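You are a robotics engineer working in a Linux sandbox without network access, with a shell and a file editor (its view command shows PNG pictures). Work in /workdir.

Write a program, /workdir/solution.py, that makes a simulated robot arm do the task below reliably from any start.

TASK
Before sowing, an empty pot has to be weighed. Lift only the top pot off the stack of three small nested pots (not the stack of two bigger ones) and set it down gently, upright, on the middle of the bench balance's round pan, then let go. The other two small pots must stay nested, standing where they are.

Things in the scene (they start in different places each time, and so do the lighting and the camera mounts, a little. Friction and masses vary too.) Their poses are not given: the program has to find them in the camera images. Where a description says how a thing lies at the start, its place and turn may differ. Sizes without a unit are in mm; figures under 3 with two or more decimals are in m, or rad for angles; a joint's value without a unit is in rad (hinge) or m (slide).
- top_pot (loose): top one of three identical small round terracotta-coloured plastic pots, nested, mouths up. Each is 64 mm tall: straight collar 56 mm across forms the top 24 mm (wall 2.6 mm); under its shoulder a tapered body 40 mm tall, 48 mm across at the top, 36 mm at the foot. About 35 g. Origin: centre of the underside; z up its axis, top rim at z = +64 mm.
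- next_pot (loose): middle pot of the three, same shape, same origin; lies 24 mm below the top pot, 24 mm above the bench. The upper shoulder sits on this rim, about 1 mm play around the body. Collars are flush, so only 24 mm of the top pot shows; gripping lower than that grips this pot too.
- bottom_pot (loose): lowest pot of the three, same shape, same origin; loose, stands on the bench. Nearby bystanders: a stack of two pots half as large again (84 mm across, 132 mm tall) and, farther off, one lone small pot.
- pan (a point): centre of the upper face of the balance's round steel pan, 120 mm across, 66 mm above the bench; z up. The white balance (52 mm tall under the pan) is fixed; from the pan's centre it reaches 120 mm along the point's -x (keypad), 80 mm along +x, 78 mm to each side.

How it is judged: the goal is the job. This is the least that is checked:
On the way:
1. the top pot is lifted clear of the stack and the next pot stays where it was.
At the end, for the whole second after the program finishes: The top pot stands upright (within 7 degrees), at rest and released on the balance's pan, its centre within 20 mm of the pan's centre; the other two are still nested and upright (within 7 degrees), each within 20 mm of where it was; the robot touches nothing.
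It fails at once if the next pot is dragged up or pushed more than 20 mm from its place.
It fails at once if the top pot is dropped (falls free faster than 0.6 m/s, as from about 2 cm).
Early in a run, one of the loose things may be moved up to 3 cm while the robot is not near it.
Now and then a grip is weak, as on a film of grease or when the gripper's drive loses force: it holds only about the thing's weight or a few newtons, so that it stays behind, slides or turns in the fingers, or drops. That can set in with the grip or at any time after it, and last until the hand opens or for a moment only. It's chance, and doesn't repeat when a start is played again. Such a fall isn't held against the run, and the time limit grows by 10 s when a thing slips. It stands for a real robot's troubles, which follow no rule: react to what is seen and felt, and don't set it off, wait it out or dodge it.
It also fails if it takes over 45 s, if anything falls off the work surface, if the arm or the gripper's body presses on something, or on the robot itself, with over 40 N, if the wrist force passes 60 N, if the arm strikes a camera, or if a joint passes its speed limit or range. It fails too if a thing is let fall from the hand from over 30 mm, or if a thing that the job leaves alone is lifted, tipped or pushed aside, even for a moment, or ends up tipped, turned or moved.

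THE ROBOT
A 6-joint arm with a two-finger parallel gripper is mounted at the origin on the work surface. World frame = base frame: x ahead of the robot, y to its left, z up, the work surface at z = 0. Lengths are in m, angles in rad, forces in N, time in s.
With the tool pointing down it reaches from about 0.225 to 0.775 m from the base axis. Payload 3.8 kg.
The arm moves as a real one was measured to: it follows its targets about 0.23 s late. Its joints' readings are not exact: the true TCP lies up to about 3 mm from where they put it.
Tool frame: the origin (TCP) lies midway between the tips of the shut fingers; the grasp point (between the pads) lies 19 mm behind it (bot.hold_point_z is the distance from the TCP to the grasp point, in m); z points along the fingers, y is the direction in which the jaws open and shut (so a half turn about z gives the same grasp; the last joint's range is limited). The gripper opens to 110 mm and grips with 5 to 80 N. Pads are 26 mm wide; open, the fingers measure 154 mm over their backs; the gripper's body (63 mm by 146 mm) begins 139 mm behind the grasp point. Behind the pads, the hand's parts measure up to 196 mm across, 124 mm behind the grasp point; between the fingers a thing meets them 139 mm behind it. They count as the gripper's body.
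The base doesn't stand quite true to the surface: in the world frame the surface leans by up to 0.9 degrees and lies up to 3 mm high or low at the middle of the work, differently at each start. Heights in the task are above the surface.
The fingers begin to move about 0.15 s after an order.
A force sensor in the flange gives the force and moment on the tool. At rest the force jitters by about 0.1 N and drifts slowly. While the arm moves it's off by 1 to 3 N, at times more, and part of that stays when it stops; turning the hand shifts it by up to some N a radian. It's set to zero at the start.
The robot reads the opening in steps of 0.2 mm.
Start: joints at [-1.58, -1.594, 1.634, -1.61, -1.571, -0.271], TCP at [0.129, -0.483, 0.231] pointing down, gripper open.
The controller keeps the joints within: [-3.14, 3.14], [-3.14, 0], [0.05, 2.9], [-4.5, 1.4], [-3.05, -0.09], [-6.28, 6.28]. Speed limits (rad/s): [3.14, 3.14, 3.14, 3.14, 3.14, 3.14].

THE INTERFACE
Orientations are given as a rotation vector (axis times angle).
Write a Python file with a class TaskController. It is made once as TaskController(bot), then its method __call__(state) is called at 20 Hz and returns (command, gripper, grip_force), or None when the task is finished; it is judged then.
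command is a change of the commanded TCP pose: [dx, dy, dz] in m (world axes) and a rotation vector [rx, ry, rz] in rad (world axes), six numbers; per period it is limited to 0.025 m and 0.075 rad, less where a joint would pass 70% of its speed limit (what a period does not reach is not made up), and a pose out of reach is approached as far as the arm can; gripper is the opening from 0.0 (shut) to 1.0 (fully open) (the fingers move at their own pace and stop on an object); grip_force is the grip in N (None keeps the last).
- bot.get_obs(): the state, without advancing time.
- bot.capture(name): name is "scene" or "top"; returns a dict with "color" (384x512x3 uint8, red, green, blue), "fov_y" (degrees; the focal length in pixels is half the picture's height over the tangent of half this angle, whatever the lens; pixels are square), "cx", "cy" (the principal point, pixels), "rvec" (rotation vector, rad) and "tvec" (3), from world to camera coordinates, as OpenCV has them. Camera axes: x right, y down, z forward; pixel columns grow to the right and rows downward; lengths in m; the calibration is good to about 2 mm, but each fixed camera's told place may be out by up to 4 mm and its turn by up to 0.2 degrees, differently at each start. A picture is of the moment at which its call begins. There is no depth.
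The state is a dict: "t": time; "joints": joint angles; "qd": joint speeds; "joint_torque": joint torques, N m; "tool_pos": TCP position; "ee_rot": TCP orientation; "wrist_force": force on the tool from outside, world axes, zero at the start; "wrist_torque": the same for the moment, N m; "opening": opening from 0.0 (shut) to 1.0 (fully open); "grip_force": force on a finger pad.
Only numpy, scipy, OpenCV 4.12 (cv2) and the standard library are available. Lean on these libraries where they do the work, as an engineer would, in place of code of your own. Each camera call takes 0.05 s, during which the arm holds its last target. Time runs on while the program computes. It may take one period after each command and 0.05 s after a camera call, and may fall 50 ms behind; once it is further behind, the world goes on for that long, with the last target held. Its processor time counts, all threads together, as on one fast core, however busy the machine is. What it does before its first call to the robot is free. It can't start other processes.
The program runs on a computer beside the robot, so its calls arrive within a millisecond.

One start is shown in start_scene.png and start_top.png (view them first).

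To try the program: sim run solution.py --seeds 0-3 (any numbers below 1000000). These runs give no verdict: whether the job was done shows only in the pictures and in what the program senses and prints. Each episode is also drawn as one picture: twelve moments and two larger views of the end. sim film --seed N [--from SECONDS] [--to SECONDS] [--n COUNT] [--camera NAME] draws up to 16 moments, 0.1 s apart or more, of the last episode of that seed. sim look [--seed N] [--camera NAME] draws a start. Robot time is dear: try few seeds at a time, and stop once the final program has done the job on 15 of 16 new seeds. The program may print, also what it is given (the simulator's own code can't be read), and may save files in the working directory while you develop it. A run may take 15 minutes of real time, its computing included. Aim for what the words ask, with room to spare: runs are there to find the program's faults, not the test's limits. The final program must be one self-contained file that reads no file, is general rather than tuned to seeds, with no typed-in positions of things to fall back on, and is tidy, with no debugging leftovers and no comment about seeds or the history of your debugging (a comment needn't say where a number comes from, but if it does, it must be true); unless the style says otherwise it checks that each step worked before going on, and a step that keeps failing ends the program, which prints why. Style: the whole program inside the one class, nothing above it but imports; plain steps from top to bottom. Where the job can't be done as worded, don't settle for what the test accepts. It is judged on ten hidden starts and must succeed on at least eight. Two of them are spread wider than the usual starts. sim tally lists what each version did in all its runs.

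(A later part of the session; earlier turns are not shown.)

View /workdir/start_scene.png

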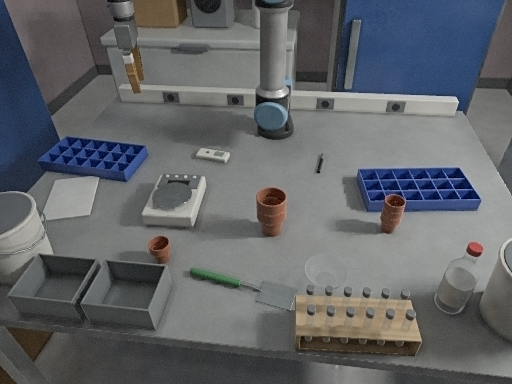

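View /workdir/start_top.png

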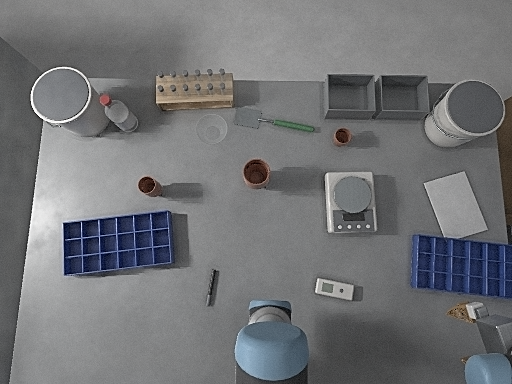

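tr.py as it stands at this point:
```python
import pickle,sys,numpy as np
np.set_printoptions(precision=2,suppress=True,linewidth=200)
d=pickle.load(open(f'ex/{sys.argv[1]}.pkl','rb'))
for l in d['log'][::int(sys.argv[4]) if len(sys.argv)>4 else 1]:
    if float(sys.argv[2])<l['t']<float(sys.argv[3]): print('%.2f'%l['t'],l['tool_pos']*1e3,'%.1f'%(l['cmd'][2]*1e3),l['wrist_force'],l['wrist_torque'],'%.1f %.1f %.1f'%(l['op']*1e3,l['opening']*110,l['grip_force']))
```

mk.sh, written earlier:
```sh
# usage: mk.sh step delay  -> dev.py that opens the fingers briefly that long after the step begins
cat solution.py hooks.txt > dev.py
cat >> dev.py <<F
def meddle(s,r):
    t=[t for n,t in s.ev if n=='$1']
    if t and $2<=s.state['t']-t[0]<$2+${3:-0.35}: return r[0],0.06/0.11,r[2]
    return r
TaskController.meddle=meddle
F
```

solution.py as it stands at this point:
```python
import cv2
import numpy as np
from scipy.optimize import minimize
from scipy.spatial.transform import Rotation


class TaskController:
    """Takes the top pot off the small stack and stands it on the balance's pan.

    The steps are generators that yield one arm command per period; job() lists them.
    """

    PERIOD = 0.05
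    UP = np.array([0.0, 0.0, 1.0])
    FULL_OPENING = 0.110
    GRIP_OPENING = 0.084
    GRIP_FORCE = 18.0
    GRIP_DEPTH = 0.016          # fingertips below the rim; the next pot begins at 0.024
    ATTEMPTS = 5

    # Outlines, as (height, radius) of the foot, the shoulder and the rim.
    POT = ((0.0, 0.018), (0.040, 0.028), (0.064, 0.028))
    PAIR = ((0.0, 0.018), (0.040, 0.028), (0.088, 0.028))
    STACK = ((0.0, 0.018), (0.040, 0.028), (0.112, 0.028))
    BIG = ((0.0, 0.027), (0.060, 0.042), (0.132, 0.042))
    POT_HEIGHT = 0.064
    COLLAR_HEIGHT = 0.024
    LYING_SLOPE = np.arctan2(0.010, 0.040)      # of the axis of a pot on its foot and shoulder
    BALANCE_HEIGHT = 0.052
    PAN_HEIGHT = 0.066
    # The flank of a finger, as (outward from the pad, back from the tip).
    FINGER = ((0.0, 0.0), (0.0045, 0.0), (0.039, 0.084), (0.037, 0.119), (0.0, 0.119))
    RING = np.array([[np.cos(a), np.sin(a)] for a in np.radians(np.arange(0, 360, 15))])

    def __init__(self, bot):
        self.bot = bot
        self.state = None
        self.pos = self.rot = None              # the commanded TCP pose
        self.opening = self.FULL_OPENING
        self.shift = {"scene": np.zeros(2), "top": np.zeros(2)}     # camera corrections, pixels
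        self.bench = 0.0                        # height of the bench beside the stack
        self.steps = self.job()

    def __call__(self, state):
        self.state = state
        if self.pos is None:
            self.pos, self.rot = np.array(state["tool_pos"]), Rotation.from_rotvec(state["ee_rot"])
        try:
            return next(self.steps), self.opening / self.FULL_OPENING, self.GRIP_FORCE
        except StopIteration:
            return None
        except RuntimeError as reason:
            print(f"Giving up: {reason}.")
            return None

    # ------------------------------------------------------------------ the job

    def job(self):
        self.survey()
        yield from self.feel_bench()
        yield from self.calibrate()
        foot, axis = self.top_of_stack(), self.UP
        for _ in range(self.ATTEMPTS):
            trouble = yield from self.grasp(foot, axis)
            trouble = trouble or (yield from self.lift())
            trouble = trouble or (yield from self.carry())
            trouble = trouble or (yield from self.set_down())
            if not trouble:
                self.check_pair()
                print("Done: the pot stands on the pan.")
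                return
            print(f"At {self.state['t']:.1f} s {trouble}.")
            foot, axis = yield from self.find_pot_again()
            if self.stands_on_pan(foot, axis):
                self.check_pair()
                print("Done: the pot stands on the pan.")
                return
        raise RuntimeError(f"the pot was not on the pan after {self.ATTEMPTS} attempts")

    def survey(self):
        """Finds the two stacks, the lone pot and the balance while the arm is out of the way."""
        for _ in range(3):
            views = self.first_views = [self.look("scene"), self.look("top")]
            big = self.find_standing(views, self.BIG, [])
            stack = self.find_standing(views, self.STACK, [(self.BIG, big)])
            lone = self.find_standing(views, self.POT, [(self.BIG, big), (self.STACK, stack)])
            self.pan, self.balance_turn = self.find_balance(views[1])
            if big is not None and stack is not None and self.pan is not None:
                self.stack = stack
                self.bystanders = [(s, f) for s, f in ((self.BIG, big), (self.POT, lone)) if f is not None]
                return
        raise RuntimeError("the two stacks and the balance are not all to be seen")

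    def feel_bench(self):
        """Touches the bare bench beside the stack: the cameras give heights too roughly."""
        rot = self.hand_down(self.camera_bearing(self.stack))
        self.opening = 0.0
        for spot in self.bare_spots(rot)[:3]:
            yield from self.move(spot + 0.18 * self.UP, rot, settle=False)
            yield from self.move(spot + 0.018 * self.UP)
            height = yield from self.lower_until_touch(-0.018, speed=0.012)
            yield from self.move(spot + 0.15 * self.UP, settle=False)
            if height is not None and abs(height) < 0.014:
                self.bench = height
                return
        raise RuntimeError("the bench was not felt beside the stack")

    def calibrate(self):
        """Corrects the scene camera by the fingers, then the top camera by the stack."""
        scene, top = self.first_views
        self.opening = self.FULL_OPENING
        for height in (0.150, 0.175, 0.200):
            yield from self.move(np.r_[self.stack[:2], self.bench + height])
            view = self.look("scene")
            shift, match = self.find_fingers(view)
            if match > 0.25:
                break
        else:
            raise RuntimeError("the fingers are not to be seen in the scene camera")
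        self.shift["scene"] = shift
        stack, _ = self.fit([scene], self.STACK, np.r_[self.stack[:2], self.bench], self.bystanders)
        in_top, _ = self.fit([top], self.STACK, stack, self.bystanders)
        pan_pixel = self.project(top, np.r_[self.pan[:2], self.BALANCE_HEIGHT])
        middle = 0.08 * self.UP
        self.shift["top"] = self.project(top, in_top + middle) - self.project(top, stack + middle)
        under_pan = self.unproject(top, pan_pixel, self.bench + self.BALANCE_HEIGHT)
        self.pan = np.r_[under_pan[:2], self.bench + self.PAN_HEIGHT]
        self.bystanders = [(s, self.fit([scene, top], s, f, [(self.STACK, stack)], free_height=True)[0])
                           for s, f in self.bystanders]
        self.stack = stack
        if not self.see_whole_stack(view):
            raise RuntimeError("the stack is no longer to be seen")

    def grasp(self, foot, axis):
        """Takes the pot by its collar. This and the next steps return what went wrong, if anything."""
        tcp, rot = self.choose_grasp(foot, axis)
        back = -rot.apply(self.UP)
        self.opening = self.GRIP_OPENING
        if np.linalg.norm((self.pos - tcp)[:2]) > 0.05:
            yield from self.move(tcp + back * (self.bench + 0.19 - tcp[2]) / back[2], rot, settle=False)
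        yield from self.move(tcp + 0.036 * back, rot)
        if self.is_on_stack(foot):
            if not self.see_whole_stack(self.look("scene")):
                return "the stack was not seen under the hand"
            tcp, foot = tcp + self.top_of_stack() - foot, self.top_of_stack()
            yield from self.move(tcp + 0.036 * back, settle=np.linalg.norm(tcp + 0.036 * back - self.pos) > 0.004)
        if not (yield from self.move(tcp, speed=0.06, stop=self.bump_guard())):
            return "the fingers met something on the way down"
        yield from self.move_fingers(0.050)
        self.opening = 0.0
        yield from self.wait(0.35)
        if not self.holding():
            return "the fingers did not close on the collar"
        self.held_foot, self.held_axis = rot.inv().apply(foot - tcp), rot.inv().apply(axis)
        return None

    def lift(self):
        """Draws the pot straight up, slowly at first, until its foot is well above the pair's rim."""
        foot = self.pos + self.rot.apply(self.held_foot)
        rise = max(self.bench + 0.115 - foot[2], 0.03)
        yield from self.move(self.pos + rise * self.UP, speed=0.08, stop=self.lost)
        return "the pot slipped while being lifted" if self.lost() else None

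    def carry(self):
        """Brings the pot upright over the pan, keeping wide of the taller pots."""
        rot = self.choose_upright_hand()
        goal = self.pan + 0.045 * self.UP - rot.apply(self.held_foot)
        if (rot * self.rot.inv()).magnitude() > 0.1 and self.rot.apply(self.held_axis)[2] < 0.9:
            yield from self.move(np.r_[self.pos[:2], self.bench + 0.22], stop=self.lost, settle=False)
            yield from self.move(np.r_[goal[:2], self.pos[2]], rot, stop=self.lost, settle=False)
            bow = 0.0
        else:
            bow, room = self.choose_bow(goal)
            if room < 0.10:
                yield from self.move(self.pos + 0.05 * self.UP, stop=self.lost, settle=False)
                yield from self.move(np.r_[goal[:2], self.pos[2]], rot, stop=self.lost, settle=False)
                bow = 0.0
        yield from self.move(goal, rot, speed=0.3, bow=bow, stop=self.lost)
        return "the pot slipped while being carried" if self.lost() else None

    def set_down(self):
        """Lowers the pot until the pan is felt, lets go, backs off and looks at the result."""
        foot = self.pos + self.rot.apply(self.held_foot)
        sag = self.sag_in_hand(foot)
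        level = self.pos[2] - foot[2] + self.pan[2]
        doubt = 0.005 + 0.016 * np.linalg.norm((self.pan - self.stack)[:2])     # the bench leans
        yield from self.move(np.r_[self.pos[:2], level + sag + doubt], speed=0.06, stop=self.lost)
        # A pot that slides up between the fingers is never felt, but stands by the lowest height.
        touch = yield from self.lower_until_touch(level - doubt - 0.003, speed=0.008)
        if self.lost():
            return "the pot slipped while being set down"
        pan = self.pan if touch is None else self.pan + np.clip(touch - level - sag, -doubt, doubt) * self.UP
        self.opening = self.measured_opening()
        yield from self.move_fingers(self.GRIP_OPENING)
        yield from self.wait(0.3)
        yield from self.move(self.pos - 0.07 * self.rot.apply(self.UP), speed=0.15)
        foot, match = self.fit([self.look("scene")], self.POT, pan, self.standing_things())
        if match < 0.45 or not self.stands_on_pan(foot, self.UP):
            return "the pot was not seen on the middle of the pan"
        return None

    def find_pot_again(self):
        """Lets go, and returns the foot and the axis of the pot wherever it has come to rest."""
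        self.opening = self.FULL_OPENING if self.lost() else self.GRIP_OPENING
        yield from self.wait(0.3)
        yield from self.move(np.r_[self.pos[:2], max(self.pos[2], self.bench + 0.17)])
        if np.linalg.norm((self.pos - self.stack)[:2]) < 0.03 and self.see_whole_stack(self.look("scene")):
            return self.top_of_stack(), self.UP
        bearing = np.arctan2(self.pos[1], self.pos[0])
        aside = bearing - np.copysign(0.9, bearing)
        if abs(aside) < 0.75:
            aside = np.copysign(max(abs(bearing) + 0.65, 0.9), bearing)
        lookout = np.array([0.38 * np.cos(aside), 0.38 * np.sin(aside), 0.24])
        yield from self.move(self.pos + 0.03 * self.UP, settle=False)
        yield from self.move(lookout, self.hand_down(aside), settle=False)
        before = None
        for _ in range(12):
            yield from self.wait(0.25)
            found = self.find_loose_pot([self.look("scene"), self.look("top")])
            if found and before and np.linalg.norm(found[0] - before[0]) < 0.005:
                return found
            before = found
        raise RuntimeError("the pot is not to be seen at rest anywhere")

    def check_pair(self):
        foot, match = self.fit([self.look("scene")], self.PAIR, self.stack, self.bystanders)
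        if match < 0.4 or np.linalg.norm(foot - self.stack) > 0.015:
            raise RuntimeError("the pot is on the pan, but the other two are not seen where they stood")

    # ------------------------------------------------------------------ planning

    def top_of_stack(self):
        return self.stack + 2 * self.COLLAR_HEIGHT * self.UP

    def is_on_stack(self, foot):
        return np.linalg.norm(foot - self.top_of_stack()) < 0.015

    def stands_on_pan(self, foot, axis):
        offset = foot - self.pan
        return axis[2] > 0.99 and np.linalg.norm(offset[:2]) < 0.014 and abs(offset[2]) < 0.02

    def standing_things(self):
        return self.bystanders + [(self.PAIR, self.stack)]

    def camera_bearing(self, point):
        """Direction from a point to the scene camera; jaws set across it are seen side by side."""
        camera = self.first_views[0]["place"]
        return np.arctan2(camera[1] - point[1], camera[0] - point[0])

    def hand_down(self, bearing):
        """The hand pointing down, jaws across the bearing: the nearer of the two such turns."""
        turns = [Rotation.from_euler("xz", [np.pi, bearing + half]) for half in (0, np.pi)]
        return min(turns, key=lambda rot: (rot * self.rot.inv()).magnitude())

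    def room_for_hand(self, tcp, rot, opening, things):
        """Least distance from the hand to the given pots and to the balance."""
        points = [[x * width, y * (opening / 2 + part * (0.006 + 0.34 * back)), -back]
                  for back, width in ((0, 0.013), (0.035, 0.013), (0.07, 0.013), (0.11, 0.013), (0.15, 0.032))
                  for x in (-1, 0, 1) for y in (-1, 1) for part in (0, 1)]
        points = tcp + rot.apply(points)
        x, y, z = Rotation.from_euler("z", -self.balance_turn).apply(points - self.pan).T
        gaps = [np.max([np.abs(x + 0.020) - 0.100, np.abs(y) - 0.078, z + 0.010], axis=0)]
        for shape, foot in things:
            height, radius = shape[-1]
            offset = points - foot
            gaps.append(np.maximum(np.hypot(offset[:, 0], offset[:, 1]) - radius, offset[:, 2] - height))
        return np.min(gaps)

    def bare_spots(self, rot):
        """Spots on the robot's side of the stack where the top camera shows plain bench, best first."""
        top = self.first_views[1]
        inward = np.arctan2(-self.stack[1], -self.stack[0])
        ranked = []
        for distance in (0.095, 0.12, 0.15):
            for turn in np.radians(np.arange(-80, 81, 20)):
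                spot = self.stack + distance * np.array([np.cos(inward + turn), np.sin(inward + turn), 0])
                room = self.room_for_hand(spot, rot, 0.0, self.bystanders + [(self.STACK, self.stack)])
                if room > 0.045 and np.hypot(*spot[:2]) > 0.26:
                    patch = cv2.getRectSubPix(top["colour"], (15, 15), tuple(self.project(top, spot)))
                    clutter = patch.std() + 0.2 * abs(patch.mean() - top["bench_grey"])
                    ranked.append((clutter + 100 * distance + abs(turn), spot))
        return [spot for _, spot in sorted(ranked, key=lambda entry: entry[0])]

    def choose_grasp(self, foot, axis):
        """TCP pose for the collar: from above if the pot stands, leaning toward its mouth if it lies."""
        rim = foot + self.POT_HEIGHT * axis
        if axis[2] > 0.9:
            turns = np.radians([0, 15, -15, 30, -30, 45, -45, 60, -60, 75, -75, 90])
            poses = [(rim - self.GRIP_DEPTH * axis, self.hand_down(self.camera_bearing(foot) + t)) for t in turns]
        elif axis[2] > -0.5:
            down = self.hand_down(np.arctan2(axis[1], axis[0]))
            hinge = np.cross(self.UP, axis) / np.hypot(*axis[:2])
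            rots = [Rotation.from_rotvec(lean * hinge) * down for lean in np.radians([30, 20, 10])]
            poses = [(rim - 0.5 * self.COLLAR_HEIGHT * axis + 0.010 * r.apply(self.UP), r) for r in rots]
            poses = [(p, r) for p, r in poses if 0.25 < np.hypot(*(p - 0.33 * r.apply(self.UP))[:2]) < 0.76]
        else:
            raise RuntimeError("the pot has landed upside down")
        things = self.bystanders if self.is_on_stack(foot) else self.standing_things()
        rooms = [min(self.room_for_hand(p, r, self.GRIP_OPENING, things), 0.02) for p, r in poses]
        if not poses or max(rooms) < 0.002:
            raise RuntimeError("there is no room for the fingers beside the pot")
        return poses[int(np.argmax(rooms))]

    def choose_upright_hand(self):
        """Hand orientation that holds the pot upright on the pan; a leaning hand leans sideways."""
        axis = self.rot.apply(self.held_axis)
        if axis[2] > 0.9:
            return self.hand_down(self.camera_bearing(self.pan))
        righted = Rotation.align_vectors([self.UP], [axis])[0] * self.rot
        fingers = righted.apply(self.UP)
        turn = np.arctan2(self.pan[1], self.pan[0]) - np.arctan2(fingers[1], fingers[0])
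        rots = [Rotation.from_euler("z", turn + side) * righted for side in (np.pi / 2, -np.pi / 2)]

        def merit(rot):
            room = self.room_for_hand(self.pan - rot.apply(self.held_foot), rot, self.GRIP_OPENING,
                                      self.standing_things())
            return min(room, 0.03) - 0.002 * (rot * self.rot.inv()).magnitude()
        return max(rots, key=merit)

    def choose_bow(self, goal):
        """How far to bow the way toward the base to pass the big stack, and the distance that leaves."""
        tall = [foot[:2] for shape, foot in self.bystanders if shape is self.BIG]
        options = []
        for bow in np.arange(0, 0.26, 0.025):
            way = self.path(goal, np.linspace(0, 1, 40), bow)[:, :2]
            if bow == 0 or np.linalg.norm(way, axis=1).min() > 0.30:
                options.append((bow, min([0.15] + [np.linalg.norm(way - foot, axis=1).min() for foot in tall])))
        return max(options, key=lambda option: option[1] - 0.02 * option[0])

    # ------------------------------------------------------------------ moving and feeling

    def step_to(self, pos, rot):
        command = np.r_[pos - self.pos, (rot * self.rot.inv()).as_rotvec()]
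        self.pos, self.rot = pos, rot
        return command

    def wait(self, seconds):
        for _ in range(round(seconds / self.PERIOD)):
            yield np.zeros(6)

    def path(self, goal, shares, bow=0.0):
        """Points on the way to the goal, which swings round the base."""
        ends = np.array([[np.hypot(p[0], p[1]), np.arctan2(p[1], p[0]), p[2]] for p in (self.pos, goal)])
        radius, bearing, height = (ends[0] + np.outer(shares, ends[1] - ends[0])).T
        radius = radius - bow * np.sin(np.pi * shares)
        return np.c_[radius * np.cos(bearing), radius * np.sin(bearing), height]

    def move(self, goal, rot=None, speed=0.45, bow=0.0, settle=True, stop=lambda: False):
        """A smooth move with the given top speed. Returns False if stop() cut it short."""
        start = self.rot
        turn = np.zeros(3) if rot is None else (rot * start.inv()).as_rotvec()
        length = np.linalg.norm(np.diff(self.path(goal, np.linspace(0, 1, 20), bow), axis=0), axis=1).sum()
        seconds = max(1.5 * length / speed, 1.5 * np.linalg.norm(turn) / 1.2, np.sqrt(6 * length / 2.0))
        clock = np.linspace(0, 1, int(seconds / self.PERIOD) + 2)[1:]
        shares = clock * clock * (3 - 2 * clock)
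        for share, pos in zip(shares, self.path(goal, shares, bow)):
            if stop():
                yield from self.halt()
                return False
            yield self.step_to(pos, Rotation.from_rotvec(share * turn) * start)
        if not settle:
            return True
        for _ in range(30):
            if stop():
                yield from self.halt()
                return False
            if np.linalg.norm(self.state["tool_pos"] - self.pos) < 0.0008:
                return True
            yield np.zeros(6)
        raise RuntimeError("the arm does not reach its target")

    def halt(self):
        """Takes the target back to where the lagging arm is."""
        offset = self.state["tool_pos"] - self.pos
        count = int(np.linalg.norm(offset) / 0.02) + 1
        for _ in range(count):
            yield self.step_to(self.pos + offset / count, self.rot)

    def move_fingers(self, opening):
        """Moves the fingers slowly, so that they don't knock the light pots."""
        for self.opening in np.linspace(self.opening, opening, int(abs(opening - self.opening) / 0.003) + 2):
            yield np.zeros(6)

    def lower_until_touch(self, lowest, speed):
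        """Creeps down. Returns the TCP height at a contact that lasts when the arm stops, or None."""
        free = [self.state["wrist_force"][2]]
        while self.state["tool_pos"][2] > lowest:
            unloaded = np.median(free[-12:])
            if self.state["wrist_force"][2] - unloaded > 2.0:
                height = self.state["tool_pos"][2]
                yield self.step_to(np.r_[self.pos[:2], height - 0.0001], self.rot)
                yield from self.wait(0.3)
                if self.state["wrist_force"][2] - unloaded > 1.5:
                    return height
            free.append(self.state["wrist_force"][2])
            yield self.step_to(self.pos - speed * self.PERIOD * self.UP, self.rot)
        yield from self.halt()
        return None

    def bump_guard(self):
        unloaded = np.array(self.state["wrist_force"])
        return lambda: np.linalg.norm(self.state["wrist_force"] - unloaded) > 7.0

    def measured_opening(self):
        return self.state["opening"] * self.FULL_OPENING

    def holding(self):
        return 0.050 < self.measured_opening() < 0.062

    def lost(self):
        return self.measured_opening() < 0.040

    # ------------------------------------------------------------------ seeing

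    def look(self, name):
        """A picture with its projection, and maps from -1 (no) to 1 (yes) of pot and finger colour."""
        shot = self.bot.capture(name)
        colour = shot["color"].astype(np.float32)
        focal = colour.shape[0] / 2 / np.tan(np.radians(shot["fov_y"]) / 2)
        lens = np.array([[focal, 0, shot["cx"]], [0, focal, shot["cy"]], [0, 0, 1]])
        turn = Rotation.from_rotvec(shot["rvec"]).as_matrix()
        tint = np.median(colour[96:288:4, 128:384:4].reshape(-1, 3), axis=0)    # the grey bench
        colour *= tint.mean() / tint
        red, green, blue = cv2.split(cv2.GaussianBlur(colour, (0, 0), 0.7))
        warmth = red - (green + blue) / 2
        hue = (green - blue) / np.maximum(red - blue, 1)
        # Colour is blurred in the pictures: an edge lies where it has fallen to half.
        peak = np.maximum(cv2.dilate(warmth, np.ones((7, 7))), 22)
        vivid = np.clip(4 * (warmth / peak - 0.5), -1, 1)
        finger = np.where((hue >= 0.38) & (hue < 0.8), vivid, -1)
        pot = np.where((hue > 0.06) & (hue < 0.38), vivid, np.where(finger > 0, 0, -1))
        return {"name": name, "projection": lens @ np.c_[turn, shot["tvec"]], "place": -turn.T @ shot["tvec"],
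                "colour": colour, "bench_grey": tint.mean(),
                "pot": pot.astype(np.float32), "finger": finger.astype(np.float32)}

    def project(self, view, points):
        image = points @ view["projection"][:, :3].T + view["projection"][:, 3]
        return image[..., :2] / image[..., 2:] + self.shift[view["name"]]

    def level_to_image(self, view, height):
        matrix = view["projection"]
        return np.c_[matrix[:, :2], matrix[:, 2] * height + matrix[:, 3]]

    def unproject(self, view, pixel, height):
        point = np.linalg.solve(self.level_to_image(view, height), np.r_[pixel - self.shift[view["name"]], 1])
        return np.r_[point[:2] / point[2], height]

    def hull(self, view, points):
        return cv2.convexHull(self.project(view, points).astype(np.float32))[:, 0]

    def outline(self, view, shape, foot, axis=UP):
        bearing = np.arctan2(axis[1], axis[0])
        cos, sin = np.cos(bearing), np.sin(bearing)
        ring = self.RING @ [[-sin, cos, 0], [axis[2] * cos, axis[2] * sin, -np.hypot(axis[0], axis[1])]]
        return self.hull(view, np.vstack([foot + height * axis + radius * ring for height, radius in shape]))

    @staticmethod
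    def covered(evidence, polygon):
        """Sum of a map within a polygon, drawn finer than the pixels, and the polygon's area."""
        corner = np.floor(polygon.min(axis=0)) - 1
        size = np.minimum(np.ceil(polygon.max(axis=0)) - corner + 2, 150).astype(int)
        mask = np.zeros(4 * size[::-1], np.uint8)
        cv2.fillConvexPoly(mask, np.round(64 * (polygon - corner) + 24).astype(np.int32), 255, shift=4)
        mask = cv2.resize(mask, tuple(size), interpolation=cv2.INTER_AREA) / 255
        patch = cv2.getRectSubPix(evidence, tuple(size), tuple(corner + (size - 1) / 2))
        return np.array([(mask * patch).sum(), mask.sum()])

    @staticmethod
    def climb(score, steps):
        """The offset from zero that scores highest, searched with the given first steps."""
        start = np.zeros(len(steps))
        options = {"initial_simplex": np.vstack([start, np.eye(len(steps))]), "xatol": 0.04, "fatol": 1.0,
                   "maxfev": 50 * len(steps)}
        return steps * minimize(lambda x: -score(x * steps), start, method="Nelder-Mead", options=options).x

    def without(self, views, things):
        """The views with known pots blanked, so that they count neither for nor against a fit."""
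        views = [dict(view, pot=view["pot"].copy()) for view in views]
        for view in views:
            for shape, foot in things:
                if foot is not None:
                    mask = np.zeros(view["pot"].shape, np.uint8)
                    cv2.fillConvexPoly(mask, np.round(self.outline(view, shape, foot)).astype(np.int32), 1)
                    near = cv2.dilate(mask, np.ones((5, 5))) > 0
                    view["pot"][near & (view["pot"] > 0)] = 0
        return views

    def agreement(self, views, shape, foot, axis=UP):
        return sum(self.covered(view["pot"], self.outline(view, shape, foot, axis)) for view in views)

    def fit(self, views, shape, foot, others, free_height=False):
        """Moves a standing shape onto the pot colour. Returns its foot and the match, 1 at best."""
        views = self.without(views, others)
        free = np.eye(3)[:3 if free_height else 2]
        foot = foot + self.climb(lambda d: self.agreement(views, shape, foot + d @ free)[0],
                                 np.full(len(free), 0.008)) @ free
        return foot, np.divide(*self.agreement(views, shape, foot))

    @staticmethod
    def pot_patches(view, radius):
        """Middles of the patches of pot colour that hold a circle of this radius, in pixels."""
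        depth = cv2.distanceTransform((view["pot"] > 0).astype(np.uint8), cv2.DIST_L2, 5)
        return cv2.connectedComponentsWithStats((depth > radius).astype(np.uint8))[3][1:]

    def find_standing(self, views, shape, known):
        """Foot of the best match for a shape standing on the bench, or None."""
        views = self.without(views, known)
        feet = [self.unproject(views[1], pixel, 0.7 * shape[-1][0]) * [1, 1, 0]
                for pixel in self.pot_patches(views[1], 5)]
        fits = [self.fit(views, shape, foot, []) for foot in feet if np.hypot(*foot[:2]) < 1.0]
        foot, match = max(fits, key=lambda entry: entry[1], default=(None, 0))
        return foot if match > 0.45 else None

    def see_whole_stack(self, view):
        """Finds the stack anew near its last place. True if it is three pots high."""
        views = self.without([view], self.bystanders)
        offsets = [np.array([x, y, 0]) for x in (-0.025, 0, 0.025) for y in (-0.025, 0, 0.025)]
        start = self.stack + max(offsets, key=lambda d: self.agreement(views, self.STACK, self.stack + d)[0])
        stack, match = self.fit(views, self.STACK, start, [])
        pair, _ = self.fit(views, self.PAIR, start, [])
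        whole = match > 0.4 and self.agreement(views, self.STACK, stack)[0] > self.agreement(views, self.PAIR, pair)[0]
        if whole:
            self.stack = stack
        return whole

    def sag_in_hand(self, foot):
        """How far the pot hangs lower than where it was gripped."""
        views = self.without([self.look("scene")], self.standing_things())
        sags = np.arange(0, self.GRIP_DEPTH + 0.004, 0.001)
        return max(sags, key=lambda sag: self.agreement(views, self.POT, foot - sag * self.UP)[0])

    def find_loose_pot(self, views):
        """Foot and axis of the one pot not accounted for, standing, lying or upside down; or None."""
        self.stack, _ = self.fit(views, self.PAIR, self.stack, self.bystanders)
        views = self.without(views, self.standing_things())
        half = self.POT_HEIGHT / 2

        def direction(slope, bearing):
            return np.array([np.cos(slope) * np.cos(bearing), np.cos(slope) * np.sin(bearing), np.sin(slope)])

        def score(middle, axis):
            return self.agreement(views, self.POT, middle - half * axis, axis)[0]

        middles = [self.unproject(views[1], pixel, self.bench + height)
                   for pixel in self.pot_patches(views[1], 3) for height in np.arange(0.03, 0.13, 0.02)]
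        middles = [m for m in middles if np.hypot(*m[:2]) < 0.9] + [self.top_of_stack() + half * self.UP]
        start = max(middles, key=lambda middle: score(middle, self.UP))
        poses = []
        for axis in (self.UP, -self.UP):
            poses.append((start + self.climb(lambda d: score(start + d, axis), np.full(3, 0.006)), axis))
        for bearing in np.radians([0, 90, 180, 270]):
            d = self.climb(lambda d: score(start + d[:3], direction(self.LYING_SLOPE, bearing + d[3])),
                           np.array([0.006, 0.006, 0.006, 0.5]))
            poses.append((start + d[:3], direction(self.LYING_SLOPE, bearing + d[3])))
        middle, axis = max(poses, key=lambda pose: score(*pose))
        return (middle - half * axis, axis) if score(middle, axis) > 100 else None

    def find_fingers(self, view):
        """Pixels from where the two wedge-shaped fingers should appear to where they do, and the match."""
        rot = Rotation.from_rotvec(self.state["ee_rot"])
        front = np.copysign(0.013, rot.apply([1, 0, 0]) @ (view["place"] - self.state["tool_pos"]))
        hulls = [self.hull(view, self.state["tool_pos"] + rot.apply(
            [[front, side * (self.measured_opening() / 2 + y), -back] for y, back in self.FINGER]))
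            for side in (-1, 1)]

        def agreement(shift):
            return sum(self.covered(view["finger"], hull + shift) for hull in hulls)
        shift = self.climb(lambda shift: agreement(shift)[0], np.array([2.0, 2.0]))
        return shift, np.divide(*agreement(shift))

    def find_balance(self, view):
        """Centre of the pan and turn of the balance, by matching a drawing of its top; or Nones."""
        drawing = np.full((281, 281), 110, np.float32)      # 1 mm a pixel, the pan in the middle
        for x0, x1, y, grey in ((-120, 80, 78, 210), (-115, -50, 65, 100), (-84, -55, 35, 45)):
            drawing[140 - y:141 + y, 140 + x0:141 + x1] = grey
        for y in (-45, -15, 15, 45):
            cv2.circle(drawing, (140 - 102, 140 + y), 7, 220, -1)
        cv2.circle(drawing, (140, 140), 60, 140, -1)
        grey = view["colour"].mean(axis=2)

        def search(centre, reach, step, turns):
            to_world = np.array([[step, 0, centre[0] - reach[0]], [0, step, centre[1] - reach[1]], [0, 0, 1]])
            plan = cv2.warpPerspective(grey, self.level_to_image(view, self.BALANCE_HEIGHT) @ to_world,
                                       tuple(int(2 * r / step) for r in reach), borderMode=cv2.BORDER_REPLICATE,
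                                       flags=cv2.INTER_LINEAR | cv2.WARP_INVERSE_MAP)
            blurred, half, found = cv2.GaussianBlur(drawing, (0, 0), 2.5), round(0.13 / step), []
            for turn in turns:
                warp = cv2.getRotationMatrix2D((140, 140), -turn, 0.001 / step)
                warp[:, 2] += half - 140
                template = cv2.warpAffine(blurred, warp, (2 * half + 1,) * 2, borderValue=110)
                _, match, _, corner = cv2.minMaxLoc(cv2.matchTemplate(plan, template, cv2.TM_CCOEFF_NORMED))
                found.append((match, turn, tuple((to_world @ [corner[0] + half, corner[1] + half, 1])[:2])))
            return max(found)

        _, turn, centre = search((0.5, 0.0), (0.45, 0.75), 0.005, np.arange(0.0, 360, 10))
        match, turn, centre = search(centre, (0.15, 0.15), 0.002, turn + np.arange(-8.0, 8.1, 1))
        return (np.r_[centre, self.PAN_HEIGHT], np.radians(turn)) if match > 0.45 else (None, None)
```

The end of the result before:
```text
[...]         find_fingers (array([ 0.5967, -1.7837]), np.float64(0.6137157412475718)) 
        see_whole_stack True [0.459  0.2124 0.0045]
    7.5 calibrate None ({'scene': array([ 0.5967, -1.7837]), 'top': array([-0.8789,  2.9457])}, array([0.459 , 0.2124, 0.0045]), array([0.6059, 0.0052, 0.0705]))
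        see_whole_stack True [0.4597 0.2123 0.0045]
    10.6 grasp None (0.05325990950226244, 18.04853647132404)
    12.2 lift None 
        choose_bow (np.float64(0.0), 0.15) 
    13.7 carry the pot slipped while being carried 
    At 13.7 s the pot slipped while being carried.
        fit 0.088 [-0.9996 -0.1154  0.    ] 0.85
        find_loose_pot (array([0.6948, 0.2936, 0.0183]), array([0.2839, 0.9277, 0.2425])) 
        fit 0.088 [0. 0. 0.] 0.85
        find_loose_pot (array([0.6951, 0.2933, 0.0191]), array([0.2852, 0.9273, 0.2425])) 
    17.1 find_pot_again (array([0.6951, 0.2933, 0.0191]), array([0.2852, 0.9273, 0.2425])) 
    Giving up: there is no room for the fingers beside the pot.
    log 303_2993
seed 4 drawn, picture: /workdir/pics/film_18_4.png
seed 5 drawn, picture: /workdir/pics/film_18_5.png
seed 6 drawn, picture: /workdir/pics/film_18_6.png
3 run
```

```bash
cd /workdir; sim film --seed 4 --from 15 --to 33 --n 16; sim film --seed 6 --from 12.9 --to 16 --n 12; python3 tr.py 620_3050 11.3 12.3;python3 tr.py 620_3050 22.4 23.4
```

View /workdir/pics/film_18_4.png

View /workdir/pics/film_18_6.png

```text
picture: /workdir/pics/part_0_4.png
picture: /workdir/pics/part_1_6.png
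11.35 [423.89 385.47  99.96] 100.0 [-1.19 -2.03  0.72] [-0.22  0.07 -0.06] 0.0 57.2 0.1
11.40 [423.9  385.45  99.96] 100.0 [-1.11 -1.85  0.61] [-0.22  0.08 -0.06] 0.0 54.4 4.0
11.45 [423.9  385.46  99.97] 100.0 [-1.35 -1.92  0.69] [-0.22  0.08 -0.06] 0.0 53.3 18.0
11.50 [423.89 385.47  99.97] 100.0 [-1.34 -2.13  0.54] [-0.21  0.07 -0.08] 0.0 53.3 18.0
11.55 [423.9  385.46  99.97] 100.0 [-1.23 -2.11  0.57] [-0.2   0.07 -0.06] 0.0 53.3 18.0
11.60 [423.9  385.47  99.96] 100.0 [-1.38 -1.67  0.5 ] [-0.15  0.04 -0.07] 0.0 53.0 9.9
11.65 [423.9  385.47  99.96] 100.3 [-0.87 -1.85  0.53] [-0.16  0.05 -0.07] 0.0 53.0 8.9
11.70 [423.89 385.48  99.96] 101.1 [-1.13 -1.74  0.58] [-0.16  0.04 -0.08] 0.0 53.0 8.8
11.75 [423.89 385.48  99.98] 102.4 [-1.47 -1.94  0.25] [-0.15  0.06 -0.07] 0.0 53.0 8.8
11.80 [423.86 385.47 100.05] 104.2 [-1.48 -1.95  0.06] [-0.12  0.06 -0.07] 0.0 53.0 8.8
11.85 [423.83 385.44 100.32] 106.4 [-1.35 -1.85  0.16] [-0.13  0.06 -0.08] 0.0 53.0 8.8
11.90 [423.84 385.45 100.87] 109.0 [-1.25 -2.09 -0.26] [-0.13  0.07 -0.06] 0.0 53.0 8.8
11.95 [423.84 385.44 101.76] 111.9 [-1.33 -1.76 -0.75] [-0.11  0.06 -0.07] 0.0 53.0 8.8
12.00 [423.84 385.44 103.01] 115.1 [-0.99 -1.87 -0.33] [-0.14  0.04 -0.05] 0.0 53.0 8.8
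12.05 [423.84 385.45 104.64] 118.5 [-1.11 -1.6  -0.68] [-0.11  0.06 -0.07] 0.0 53.0 8.8
12.10 [423.85 385.45 106.64] 122.1 [-0.95 -1.54 -0.56] [-0.11  0.05 -0.07] 0.0 53.0 8.8
12.15 [423.86 385.45 108.97] 125.8 [-1.32 -2.04 -0.1 ] [-0.15  0.06 -0.08] 0.0 53.0 8.8
12.20 [423.88 385.46 111.62] 129.6 [-0.93 -1.75 -0.18] [-0.1   0.06 -0.07] 0.0 53.0 8.8
12.25 [423.89 385.47 114.54] 133.5 [-0.93 -1.92 -0.45] [-0.15  0.06 -0.08] 0.0 53.0 8.8
22.45 [547.21 139.18  16.15] 16.1 [ 3.02 -4.7  -0.3 ] [-0.68 -0.43 -0.18] 55.7 68.5 0.0
22.50 [547.22 139.18  16.14] 16.1 [ 2.96 -4.83 -0.1 ] [-0.68 -0.43 -0.18] 52.8 65.6 0.0
22.55 [547.22 139.19  16.15] 16.1 [ 2.9  -4.76 -0.29] [-0.68 -0.42 -0.18] 50.0 62.8 0.0
22.60 [547.22 139.19  16.14] 16.1 [ 3.06 -4.78  0.04] [-0.69 -0.42 -0.19] 0.0 60.1 0.0
22.65 [547.21 139.18  16.14] 16.1 [ 2.93 -4.77 -0.22] [-0.68 -0.43 -0.19] 0.0 57.2 0.1
22.70 [547.22 139.18  16.14] 16.1 [ 2.87 -4.94 -0.17] [-0.7  -0.42 -0.19] 0.0 54.4 7.3
22.75 [547.22 139.18  16.15] 16.1 [ 2.95 -4.87 -0.19] [-0.69 -0.42 -0.19] 0.0 53.0 18.0
22.80 [547.22 139.18  16.15] 16.1 [ 2.97 -4.9  -0.14] [-0.68 -0.42 -0.17] 0.0 53.0 18.0
22.85 [547.21 139.18  16.14] 16.1 [ 2.89 -4.82 -0.09] [-0.68 -0.41 -0.18] 0.0 53.0 18.0
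22.90 [547.22 139.19  16.14] 16.1 [ 3.01 -4.92 -0.16] [-0.66 -0.44 -0.19] 0.0 54.4 7.2
22.95 [547.22 139.19  16.14] 16.3 [ 3.04 -4.66 -0.19] [-0.66 -0.43 -0.18] 0.0 54.6 6.0
23.00 [547.23 139.19  16.14] 16.9 [ 3.04 -4.81 -0.3 ] [-0.67 -0.45 -0.19] 0.0 54.6 5.9
23.05 [547.23 139.19  16.15] 17.8 [ 2.93 -4.8  -0.18] [-0.67 -0.45 -0.19] 0.0 54.6 5.9
23.10 [547.21 139.19  16.21] 19.1 [ 3.07 -4.85 -0.61] [-0.69 -0.45 -0.19] 0.0 54.6 5.9
23.15 [547.16 139.19  16.39] 20.7 [ 2.8  -4.97 -0.7 ] [-0.7  -0.44 -0.18] 0.0 54.6 5.9
23.20 [547.17 139.19  16.76] 22.6 [ 2.79 -4.87 -0.62] [-0.7  -0.44 -0.2 ] 0.0 54.6 5.9
23.25 [547.16 139.18  17.38] 24.7 [ 2.82 -5.03 -0.36] [-0.7  -0.44 -0.2 ] 0.0 54.6 5.9
23.30 [547.16 139.18  18.27] 27.1 [ 2.05 -4.78 -0.94] [-0.7  -0.41 -0.16] 0.0 54.6 5.9
23.35 [547.16 139.18  19.43] 29.8 [ 2.61 -5.02 -0.72] [-0.7  -0.43 -0.18] 0.0 54.6 5.9
```

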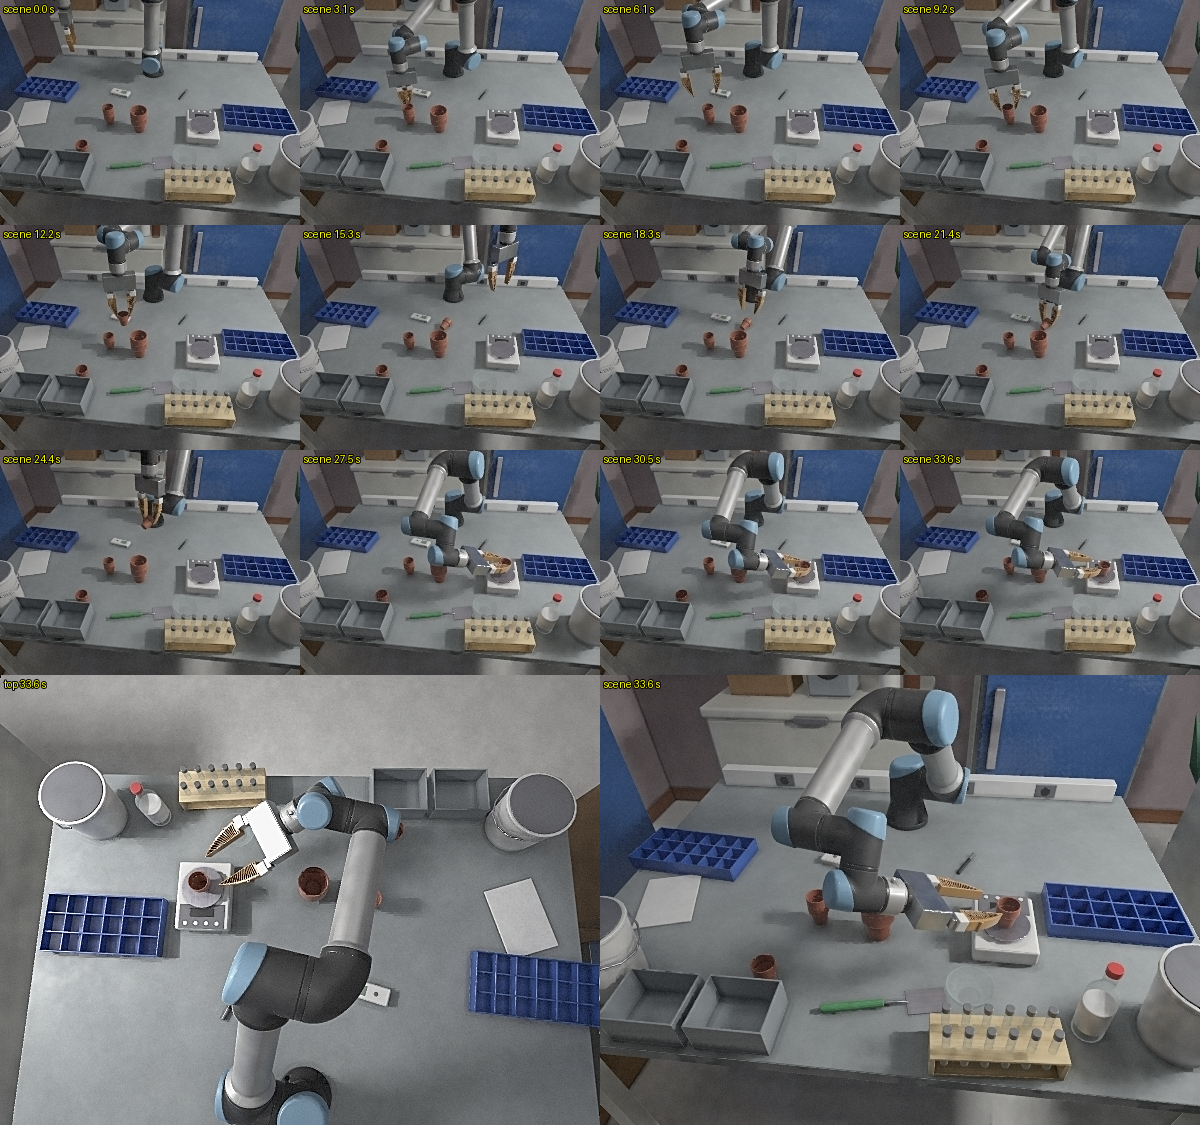

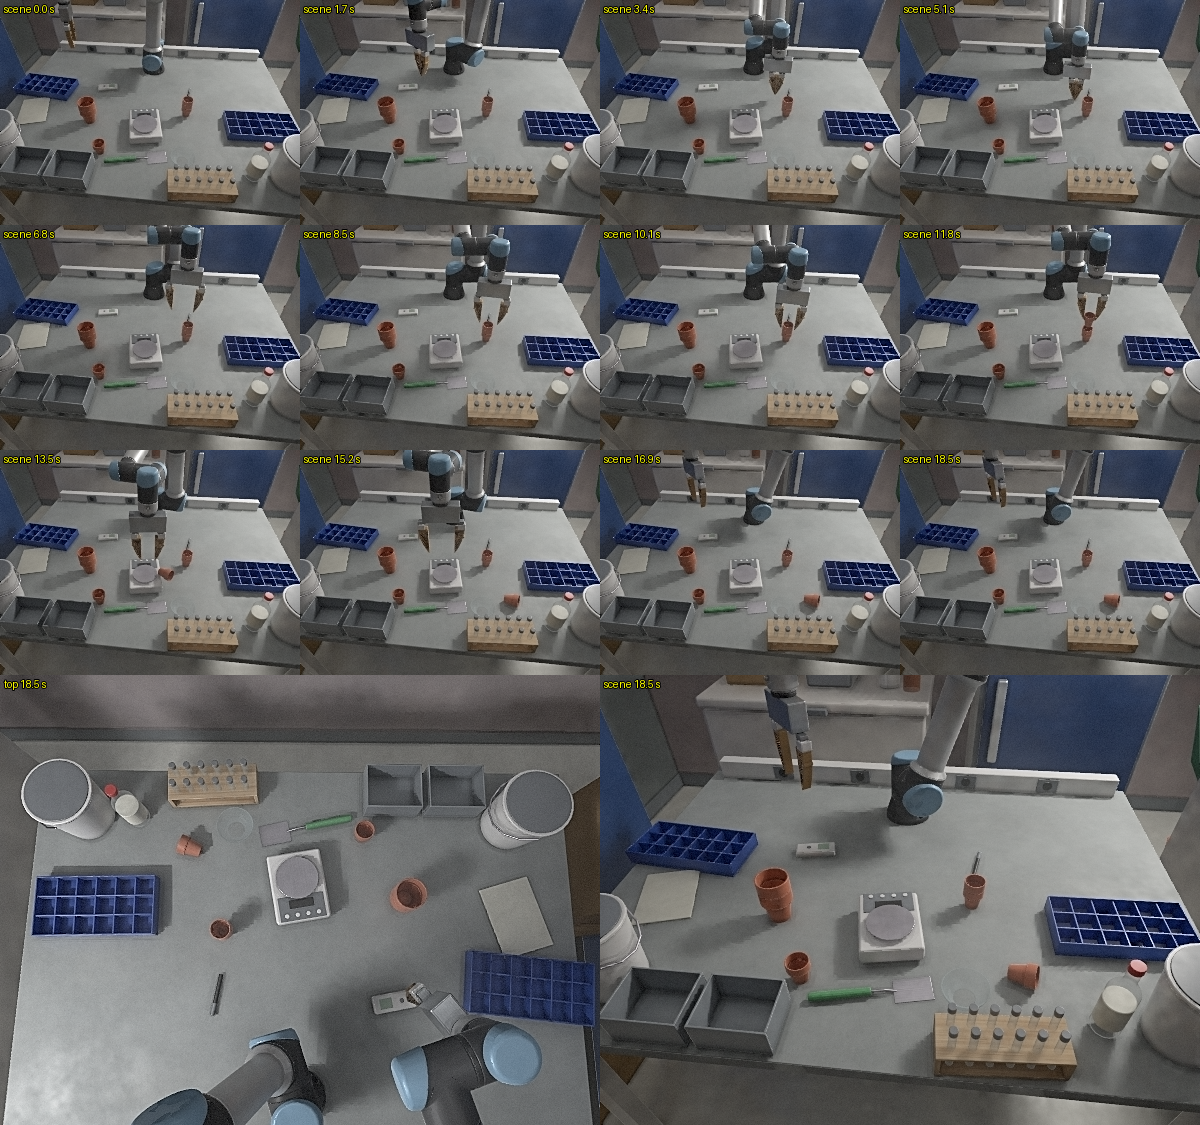

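```bash
cd /workdir; python3 - <<'E'
s=open('solution.py').read()
def rep(a,b):
    global s
    assert s.count(a)==1,a
    s=s.replace(a,b)
def between(a,b,new):
    global s
    i=s.index(a);j=s.index(b,i);s=s[:i]+new+s[j:]
between("        for _ in range(self.ATTEMPTS):","    def survey",'''        for _ in range(self.ATTEMPTS):
            trouble = yield from self.grasp(foot, axis)
            trouble = trouble or (yield from self.lift())
            trouble = trouble or (yield from self.carry())
            trouble = trouble or (yield from self.set_down())
            if not trouble:
                break
            print(f"At {self.state['t']:.1f} s {trouble}.")
            foot, axis = yield from self.find_pot_again()
            if self.stands_on_pan(foot, axis):
                break
        else:
            raise RuntimeError(f"the pot was not on the pan after {self.ATTEMPTS} attempts")
        yield from self.check_pair()
        print("Done: the pot stands on the pan.")

''')
between("    def grasp(","    def lift(",'''    def grasp(self, foot, axis):
        """Takes the pot by its collar. This and the next steps return what went wrong, if anything."""
        tcp, rot, self.opening = self.choose_grasp(foot, axis)
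        back = -rot.apply(self.UP)
        if np.linalg.norm((self.pos - tcp)[:2]) > 0.05:
            yield from self.move(tcp + back * (self.bench + 0.19 - tcp[2]) / back[2], rot, settle=False)
        yield from self.move(tcp + 0.036 * back, rot)
        if self.is_on_stack(foot):
            if not self.see_whole_stack(self.look("scene")):
                return "the stack was not seen under the hand"
            tcp, foot = tcp + self.top_of_stack() - foot, self.top_of_stack()
            yield from self.move(tcp + 0.036 * back)
        if not (yield from self.move(tcp, speed=0.06, stop=self.bump_guard())):
            return "the fingers met something on the way down"
        yield from self.move_fingers(0.050)
        self.opening = 0.0
        yield from self.wait(0.35)
        if not 0.048 < self.measured_opening() < 0.062 or self.state["grip_force"] < 3.0:
            return "the fingers did not close firmly on the collar"
        self.held_foot, self.held_axis = rot.inv().apply(foot - tcp), rot.inv().apply(axis)
        return None

''')
between("    def carry(","    def set_down(",'''    def carry(self):
        """Brings the pot upright over the pan: wide of the big stack if it can, else high above it."""
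        rot = self.choose_upright_hand()
        goal = self.pan + 0.045 * self.UP - rot.apply(self.held_foot)
        bow, room = self.choose_bow(goal)
        if room < 0.10 or self.leans(rot):
            high = self.bench + 0.22
            yield from self.move(np.r_[self.pos[:2], high], speed=0.3, settle=False, stop=self.lost)
            yield from self.move(np.r_[goal[:2], high], rot, speed=0.3, settle=False, stop=self.lost)
            bow = 0.0
        yield from self.move(goal, rot, speed=0.3, bow=bow, stop=self.lost)
        return "the pot slipped while being carried" if self.lost() else None

''')
rep("speed=0.008)","speed=0.008, stop=self.lost)")
between("    def find_pot_again(","    # ------------------------------------------------------------------ planning",'''    def find_pot_again(self):
        """Lets go, and returns the foot and the axis of the pot wherever it has come to rest."""
        self.opening = min(self.measured_opening() + 0.012, self.FULL_OPENING)
        yield from self.wait(0.3)
        yield from self.move(np.r_[self.pos[:2], max(self.pos[2], self.bench + 0.17)])
        self.opening = self.FULL_OPENING
        if np.linalg.norm((self.pos - self.stack)[:2]) < 0.03:
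            yield from self.wait(0.5)
            if self.see_whole_stack(self.look("scene")):
                return self.top_of_stack(), self.UP
        yield from self.step_aside(self.pos)
        before = None
        for _ in range(20):
            yield from self.wait(0.25)
            found = self.find_loose_pot([self.look("scene"), self.look("top")])
            if found and before and np.linalg.norm(found[0] - before[0]) < 0.005:
                return found
            before = found
        raise RuntimeError("the pot is not to be seen at rest anywhere")

    def check_pair(self):
        """The other two pots must be where they were; the arm may have to clear the view first."""
        if not self.see_pair():
            yield from self.step_aside(self.stack)
            yield from self.wait(0.3)
            if not self.see_pair():
                raise RuntimeError("the pot is on the pan, but the other two are not seen where they stood")

    def step_aside(self, place):
        """Lifts the hand and swings it to where the arm hides the place from neither camera."""
        bearing = np.arctan2(place[1], place[0])
        aside = np.copysign(max(abs(bearing) + 0.65, 0.95), bearing)
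        yield from self.move(np.r_[self.pos[:2], self.bench + 0.24], settle=False)
        lookout = np.array([0.40 * np.cos(aside), 0.40 * np.sin(aside), 0.26])
        yield from self.move(lookout, self.hand_down(aside), settle=False)

''')
rep('''    def standing_things(self):''','''    def leans(self, rot):
        return rot.apply(self.UP)[2] > -0.99

    def standing_things(self):''')
rep('''        """Least distance from the hand to the given pots and to the balance."""''','''        """Least distance from the fingers, the hand and the wrist to the given pots and the balance."""''')
rep('''        points = tcp + rot.apply(points)
''','''        points += [[*(0.06 * spoke), -back] for back in np.arange(0.19, 0.41, 0.04) for spoke in self.RING[::3]]
        points = tcp + rot.apply(points)
''')
rep('''"""TCP pose for the collar: from above if the pot stands, leaning toward its mouth if it lies."""''','''"""TCP pose and opening for the collar: upright if the pot stands, leaning to its mouth if it lies."""''')
between("            poses = [(p, r) for p, r in poses if 0.25","    def choose_upright_hand",'''        else:
            raise RuntimeError("the pot has landed upside down")
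        poses = [(tcp, rot) for tcp, rot in poses if 0.24 < np.hypot(*(tcp - 0.33 * rot.apply(self.UP))[:2]) < 0.77]
        if not poses:
            raise RuntimeError("the pot is out of reach")
        things = self.bystanders if self.is_on_stack(foot) else self.standing_things()
        for opening in (self.GRIP_OPENING, 0.068):
            rooms = [min(self.room_for_hand(tcp, rot, opening, things), 0.02) for tcp, rot in poses]
            if max(rooms) > 0.002:
                return *poses[int(np.argmax(rooms))], opening
        raise RuntimeError("there is no room for the fingers beside the pot")

''')
between("        axis = self.rot.apply(self.held_axis)\n        if axis[2] > 0.9:","    def choose_bow",'''        if not self.leans(self.rot):
            return self.hand_down(self.camera_bearing(self.pan))
        righted = Rotation.align_vectors([self.UP], [self.rot.apply(self.held_axis)])[0] * self.rot
        fingers = righted.apply(self.UP)
        outward = np.arctan2(self.pan[1], self.pan[0]) - np.arctan2(fingers[1], fingers[0])

        def merit(rot):
            tcp = self.pan - rot.apply(self.held_foot)
            room = min(self.room_for_hand(tcp - gone * rot.apply(self.UP), rot, self.GRIP_OPENING,
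                                          self.standing_things()) for gone in (0.0, 0.07))
            return min(room, 0.03) - 0.002 * (rot * self.rot.inv()).magnitude()
        return max((Rotation.from_euler("z", outward + side) * righted for side in np.radians([70, -70])), key=merit)

''')
rep("def lower_until_touch(self, lowest, speed):","def lower_until_touch(self, lowest, speed, stop=lambda: False):")
rep('''[2] > lowest:''','''[2] > lowest and not stop():''')
between("    def holding(","    def lost(","")
rep('''    def sag_in_hand(''','''    def see_pair(self):
        foot, match = self.fit([self.look("scene")], self.PAIR, self.stack, self.bystanders)
        return match > 0.4 and np.linalg.norm(foot - self.stack) < 0.015

    def sag_in_hand(''')
rep('''        self.stack, _ = self.fit(views, self.PAIR, self.stack, self.bystanders)
        views = self.without(views, self.standing_things())
''','''        views = self.without(views, self.standing_things())
''')
rep('''        return (middle - half * axis, axis) if score(middle, axis) > 100 else None
''','''        if score(middle, axis) < 100:
            return None
        foot = middle - half * axis
        foot[2] = max(foot[2], self.bench + self.POT[0][1] * np.hypot(*axis[:2]) - 0.003)     # not under the bench
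        return foot, axis
''')
rep('''        self.steps = self.job()
''','''        self.first_views = None                 # both cameras, with the arm out of the way
        self.stack = None                       # foot of the small stack
        self.pan = self.balance_turn = None
        self.bystanders = []                    # (outline, foot) of the pots to keep clear of
        self.held_foot = self.held_axis = None  # of the gripped pot, in the tool frame
        self.steps = self.job()
''')
rep('''"""Draws the pot straight up, slowly at first, until''','''"""Draws the pot slowly straight up until''')
open('solution.py','w').write(s)
h=open('hooks.txt').read()
h=h.replace("print('log',name)","print('log',name);G=[l for l in s.log if l['op']==0 and .048<l['opening']*.11<.058];w=[l for l in G[4:] if l['grip_force']<14];print('weak',w and ('%.1f-%.1f s'%(w[0]['t'],w[-1]['t']),len(w),round(np.median([l['grip_force'] for l in w]),2)));print('joints',np.min([l['joints'] for l in s.log],0).round(2),np.max([l['joints'] for l in s.log],0).round(2))")
open('hooks.txt','w').write(h)
E
sh mk.sh lift 0.0 0.7; sim run dev.py --seeds 9 | tee o.txt; sh mk.sh lift 1.05; sim run dev.py --seeds 10 | tee -a o.txt;  sh mk.sh set_down 0.0; sim run dev.py --seeds 11 | tee -a o.txt; sh mk.sh carry 0.3; sim run dev.py --seeds 12 | tee -a o.txt
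```

```text
seed 9: ran (30.8 s)
  peaks (forces smoothed over 0.04 s; joint_speed as a share of its limit): {'wrist_N': 14.48, 'joint_speed': 0.29}
  printed:
    7.0 lower_until_touch -0.0002872772903679162 
    7.7 feel_bench None -0.0002872772903679162
        find_fingers (array([ 1.4251, -0.956 ]), np.float64(0.863234182952522)) 
        see_whole_stack True [ 0.4106  0.3566 -0.0003]
    8.8 calibrate None ({'scene': array([ 1.4251, -0.956 ]), 'top': array([-0.9989, -0.6765])}, array([ 0.4106,  0.3566, -0.0003]), array([ 0.5707, -0.3082,  0.0657]))
        see_whole_stack True [ 0.4104  0.3568 -0.0003]
    11.8 grasp None (0.05237592760180995, 18.122341485722195)
    12.8 lift the pot slipped while being lifted 
    At 12.8 s the pot slipped while being lifted.
        fit 0.088 [-23.1227   5.8567   0.    ] 0.92
        see_whole_stack True [ 0.4103  0.3571 -0.0003]
    14.4 find_pot_again (array([0.4103, 0.3571, 0.0477]), array([0., 0., 1.])) 
        fit 0.088 [-22.2369   5.3894   0.    ] 0.94
        see_whole_stack True [ 0.4103  0.3571 -0.0003]
    17.6 grasp None (0.05237592760180995, 18.12129248983524)
    19.2 lift None 
        choose_bow (np.float64(0.17500000000000002), 0.15) 
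    23.1 carry None 
        sag_in_hand 0.003 
    27.4 lower_until_touch 0.11605270169870287 
        fit 0.064 [-0.8984 -1.4219  0.    ] 0.68
    29.4 set_down None 
        fit 0.088 [-1.0443  0.265   0.    ] 0.76
    Done: the pot stands on the pan.
    log 427_2921
    weak ('12.1-17.4 s', 4, np.float64(0.0))
    joints [-1.58 -1.77  1.32 -2.25 -1.57 -1.2 ] [ 0.59 -1.2   2.16 -1.61 -1.57  0.83]
seed 9 drawn, picture: /workdir/pics/film_19_9.png
1 run
seed 10: ran (31.1 s)
  peaks (forces smoothed over 0.04 s; joint_speed as a share of its limit): {'wrist_N': 14.0, 'joint_speed': 0.28}
  printed:
    6.2 lower_until_touch 0.003930345449576725 
    6.9 feel_bench None 0.003930345449576725
        find_fingers (array([ 2.5552, -1.4224]), np.float64(0.7626746799862598)) 
        see_whole_stack True [0.5223 0.3786 0.0039]
    8.1 calibrate None ({'scene': array([ 2.5552, -1.4224]), 'top': array([-1.5356,  1.5516])}, array([0.5223, 0.3786, 0.0039]), array([ 0.5796, -0.3161,  0.0699]))
        see_whole_stack True [0.5223 0.3786 0.0039]
    11.2 grasp None (0.05325990950226244, 17.72021941607818)
    12.8 lift None 
        choose_bow (np.float64(0.0), np.float64(0.12933106436178413)) 
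    12.8 carry the pot slipped while being carried 
    At 12.8 s the pot slipped while being carried.
        fit 0.088 [-16.3334   5.2588   0.    ] 0.93
        see_whole_stack True [0.5211 0.3785 0.0039]
    14.2 find_pot_again (array([0.5211, 0.3785, 0.0519]), array([0., 0., 1.])) 
        fit 0.088 [-16.153    6.1828   0.    ] 0.92
        see_whole_stack True [0.521  0.3787 0.0039]
    17.4 grasp None (0.05325990950226244, 19.02486986364238)
    18.9 lift None 
        choose_bow (np.float64(0.0), np.float64(0.12888907098697033)) 
    23.0 carry None 
        sag_in_hand 0.004 
    27.6 lower_until_touch 0.11348743031037922 
        fit 0.064 [-2.7628 -7.742   0.    ] 0.71
    29.7 set_down None 
        fit 0.088 [-1.3023  0.8082  0.    ] 0.81
    Done: the pot stands on the pan.
    log 445_3299
    weak ('12.4-17.1 s', 4, np.float64(0.0))
    joints [-1.58 -1.59  1.28 -2.22 -1.57 -1.21] [ 0.43 -1.17  2.04 -1.61 -1.57  0.74]
seed 10 drawn, picture: /workdir/pics/film_20_10.png
1 run
seed 11: ran (8.3 s)
  peaks (forces smoothed over 0.04 s; joint_speed as a share of its limit): {'wrist_N': 12.17, 'joint_speed': 0.59}
  printed:
    5.1 lower_until_touch -0.0008695433310960503 
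    5.8 feel_bench None -0.0008695433310960503
        find_fingers (array([-0.9136, -1.836 ]), np.float64(0.6729179518412333)) 
        see_whole_stack False [ 0.4619 -0.3831 -0.0009]
    Giving up: the stack is no longer to be seen.
    log 561_2988
    weak []
    joints [-1.58 -1.59  1.53 -2.17 -1.57 -0.27] [-0.75 -1.21  1.81 -1.61 -1.57  1.86]
seed 11 drawn, picture: /workdir/pics/film_21_11.png
1 run
seed 12: ran (36.9 s, 0.05 s of it while the program computed)
  peaks (forces smoothed over 0.04 s; joint_speed as a share of its limit): {'wrist_N': 14.85, 'joint_speed': 0.26}
  printed:
    7.2 lower_until_touch -0.0008902615882591114 
    7.9 feel_bench None -0.0008902615882591114
        find_fingers (array([0.9362, 0.3221]), np.float64(0.7531940351739952)) 
        see_whole_stack True [ 0.6178  0.3463 -0.0009]
    9.1 calibrate None ({'scene': array([0.9362, 0.3221]), 'top': array([-1.6738,  0.2735])}, array([ 0.6178,  0.3463, -0.0009]), array([ 0.5061, -0.2637,  0.0651]))
        see_whole_stack True [ 0.6178  0.3463 -0.0009]
    12.1 grasp None (0.053480904977375565, 18.002076396332996)
    13.7 lift None 
        choose_bow (np.float64(0.0), np.float64(0.12485580568612845)) 
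    14.7 carry the pot slipped while being carried 
    At 14.7 s the pot slipped while being carried.
        find_loose_pot (array([0.6106, 0.2824, 0.0136]), array([-0.9555,  0.1681,  0.2425])) 
        find_loose_pot (array([0.61  , 0.2826, 0.0136]), array([-0.956 ,  0.1648,  0.2425])) 
    18.1 find_pot_again (array([0.61  , 0.2826, 0.0136]), array([-0.956 ,  0.1648,  0.2425])) 
    23.2 grasp None (0.053922895927601806, 17.97267262817968)
    25.4 lift None 
        choose_bow (np.float64(0.25), np.float64(0.12195351281554814)) 
    29.9 carry None 
        sag_in_hand 0.0 
    33.5 lower_until_touch 0.1139040402930131 
        fit 0.064 [-1.9951 -5.1113  0.    ] 0.78
    35.5 set_down None 
        fit 0.088 [0. 0. 0.] 0.75
    Done: the pot stands on the pan.
    log 817_3016
    weak ('14.2-22.9 s', 4, np.float64(0.02))
    joints [-1.58 -1.84  1.04 -2.33 -1.65 -0.34] [ 0.71 -1.04  1.87 -1.2  -0.6   0.72]
seed 12 drawn, picture: /workdir/pics/film_22_12.png
1 run
```

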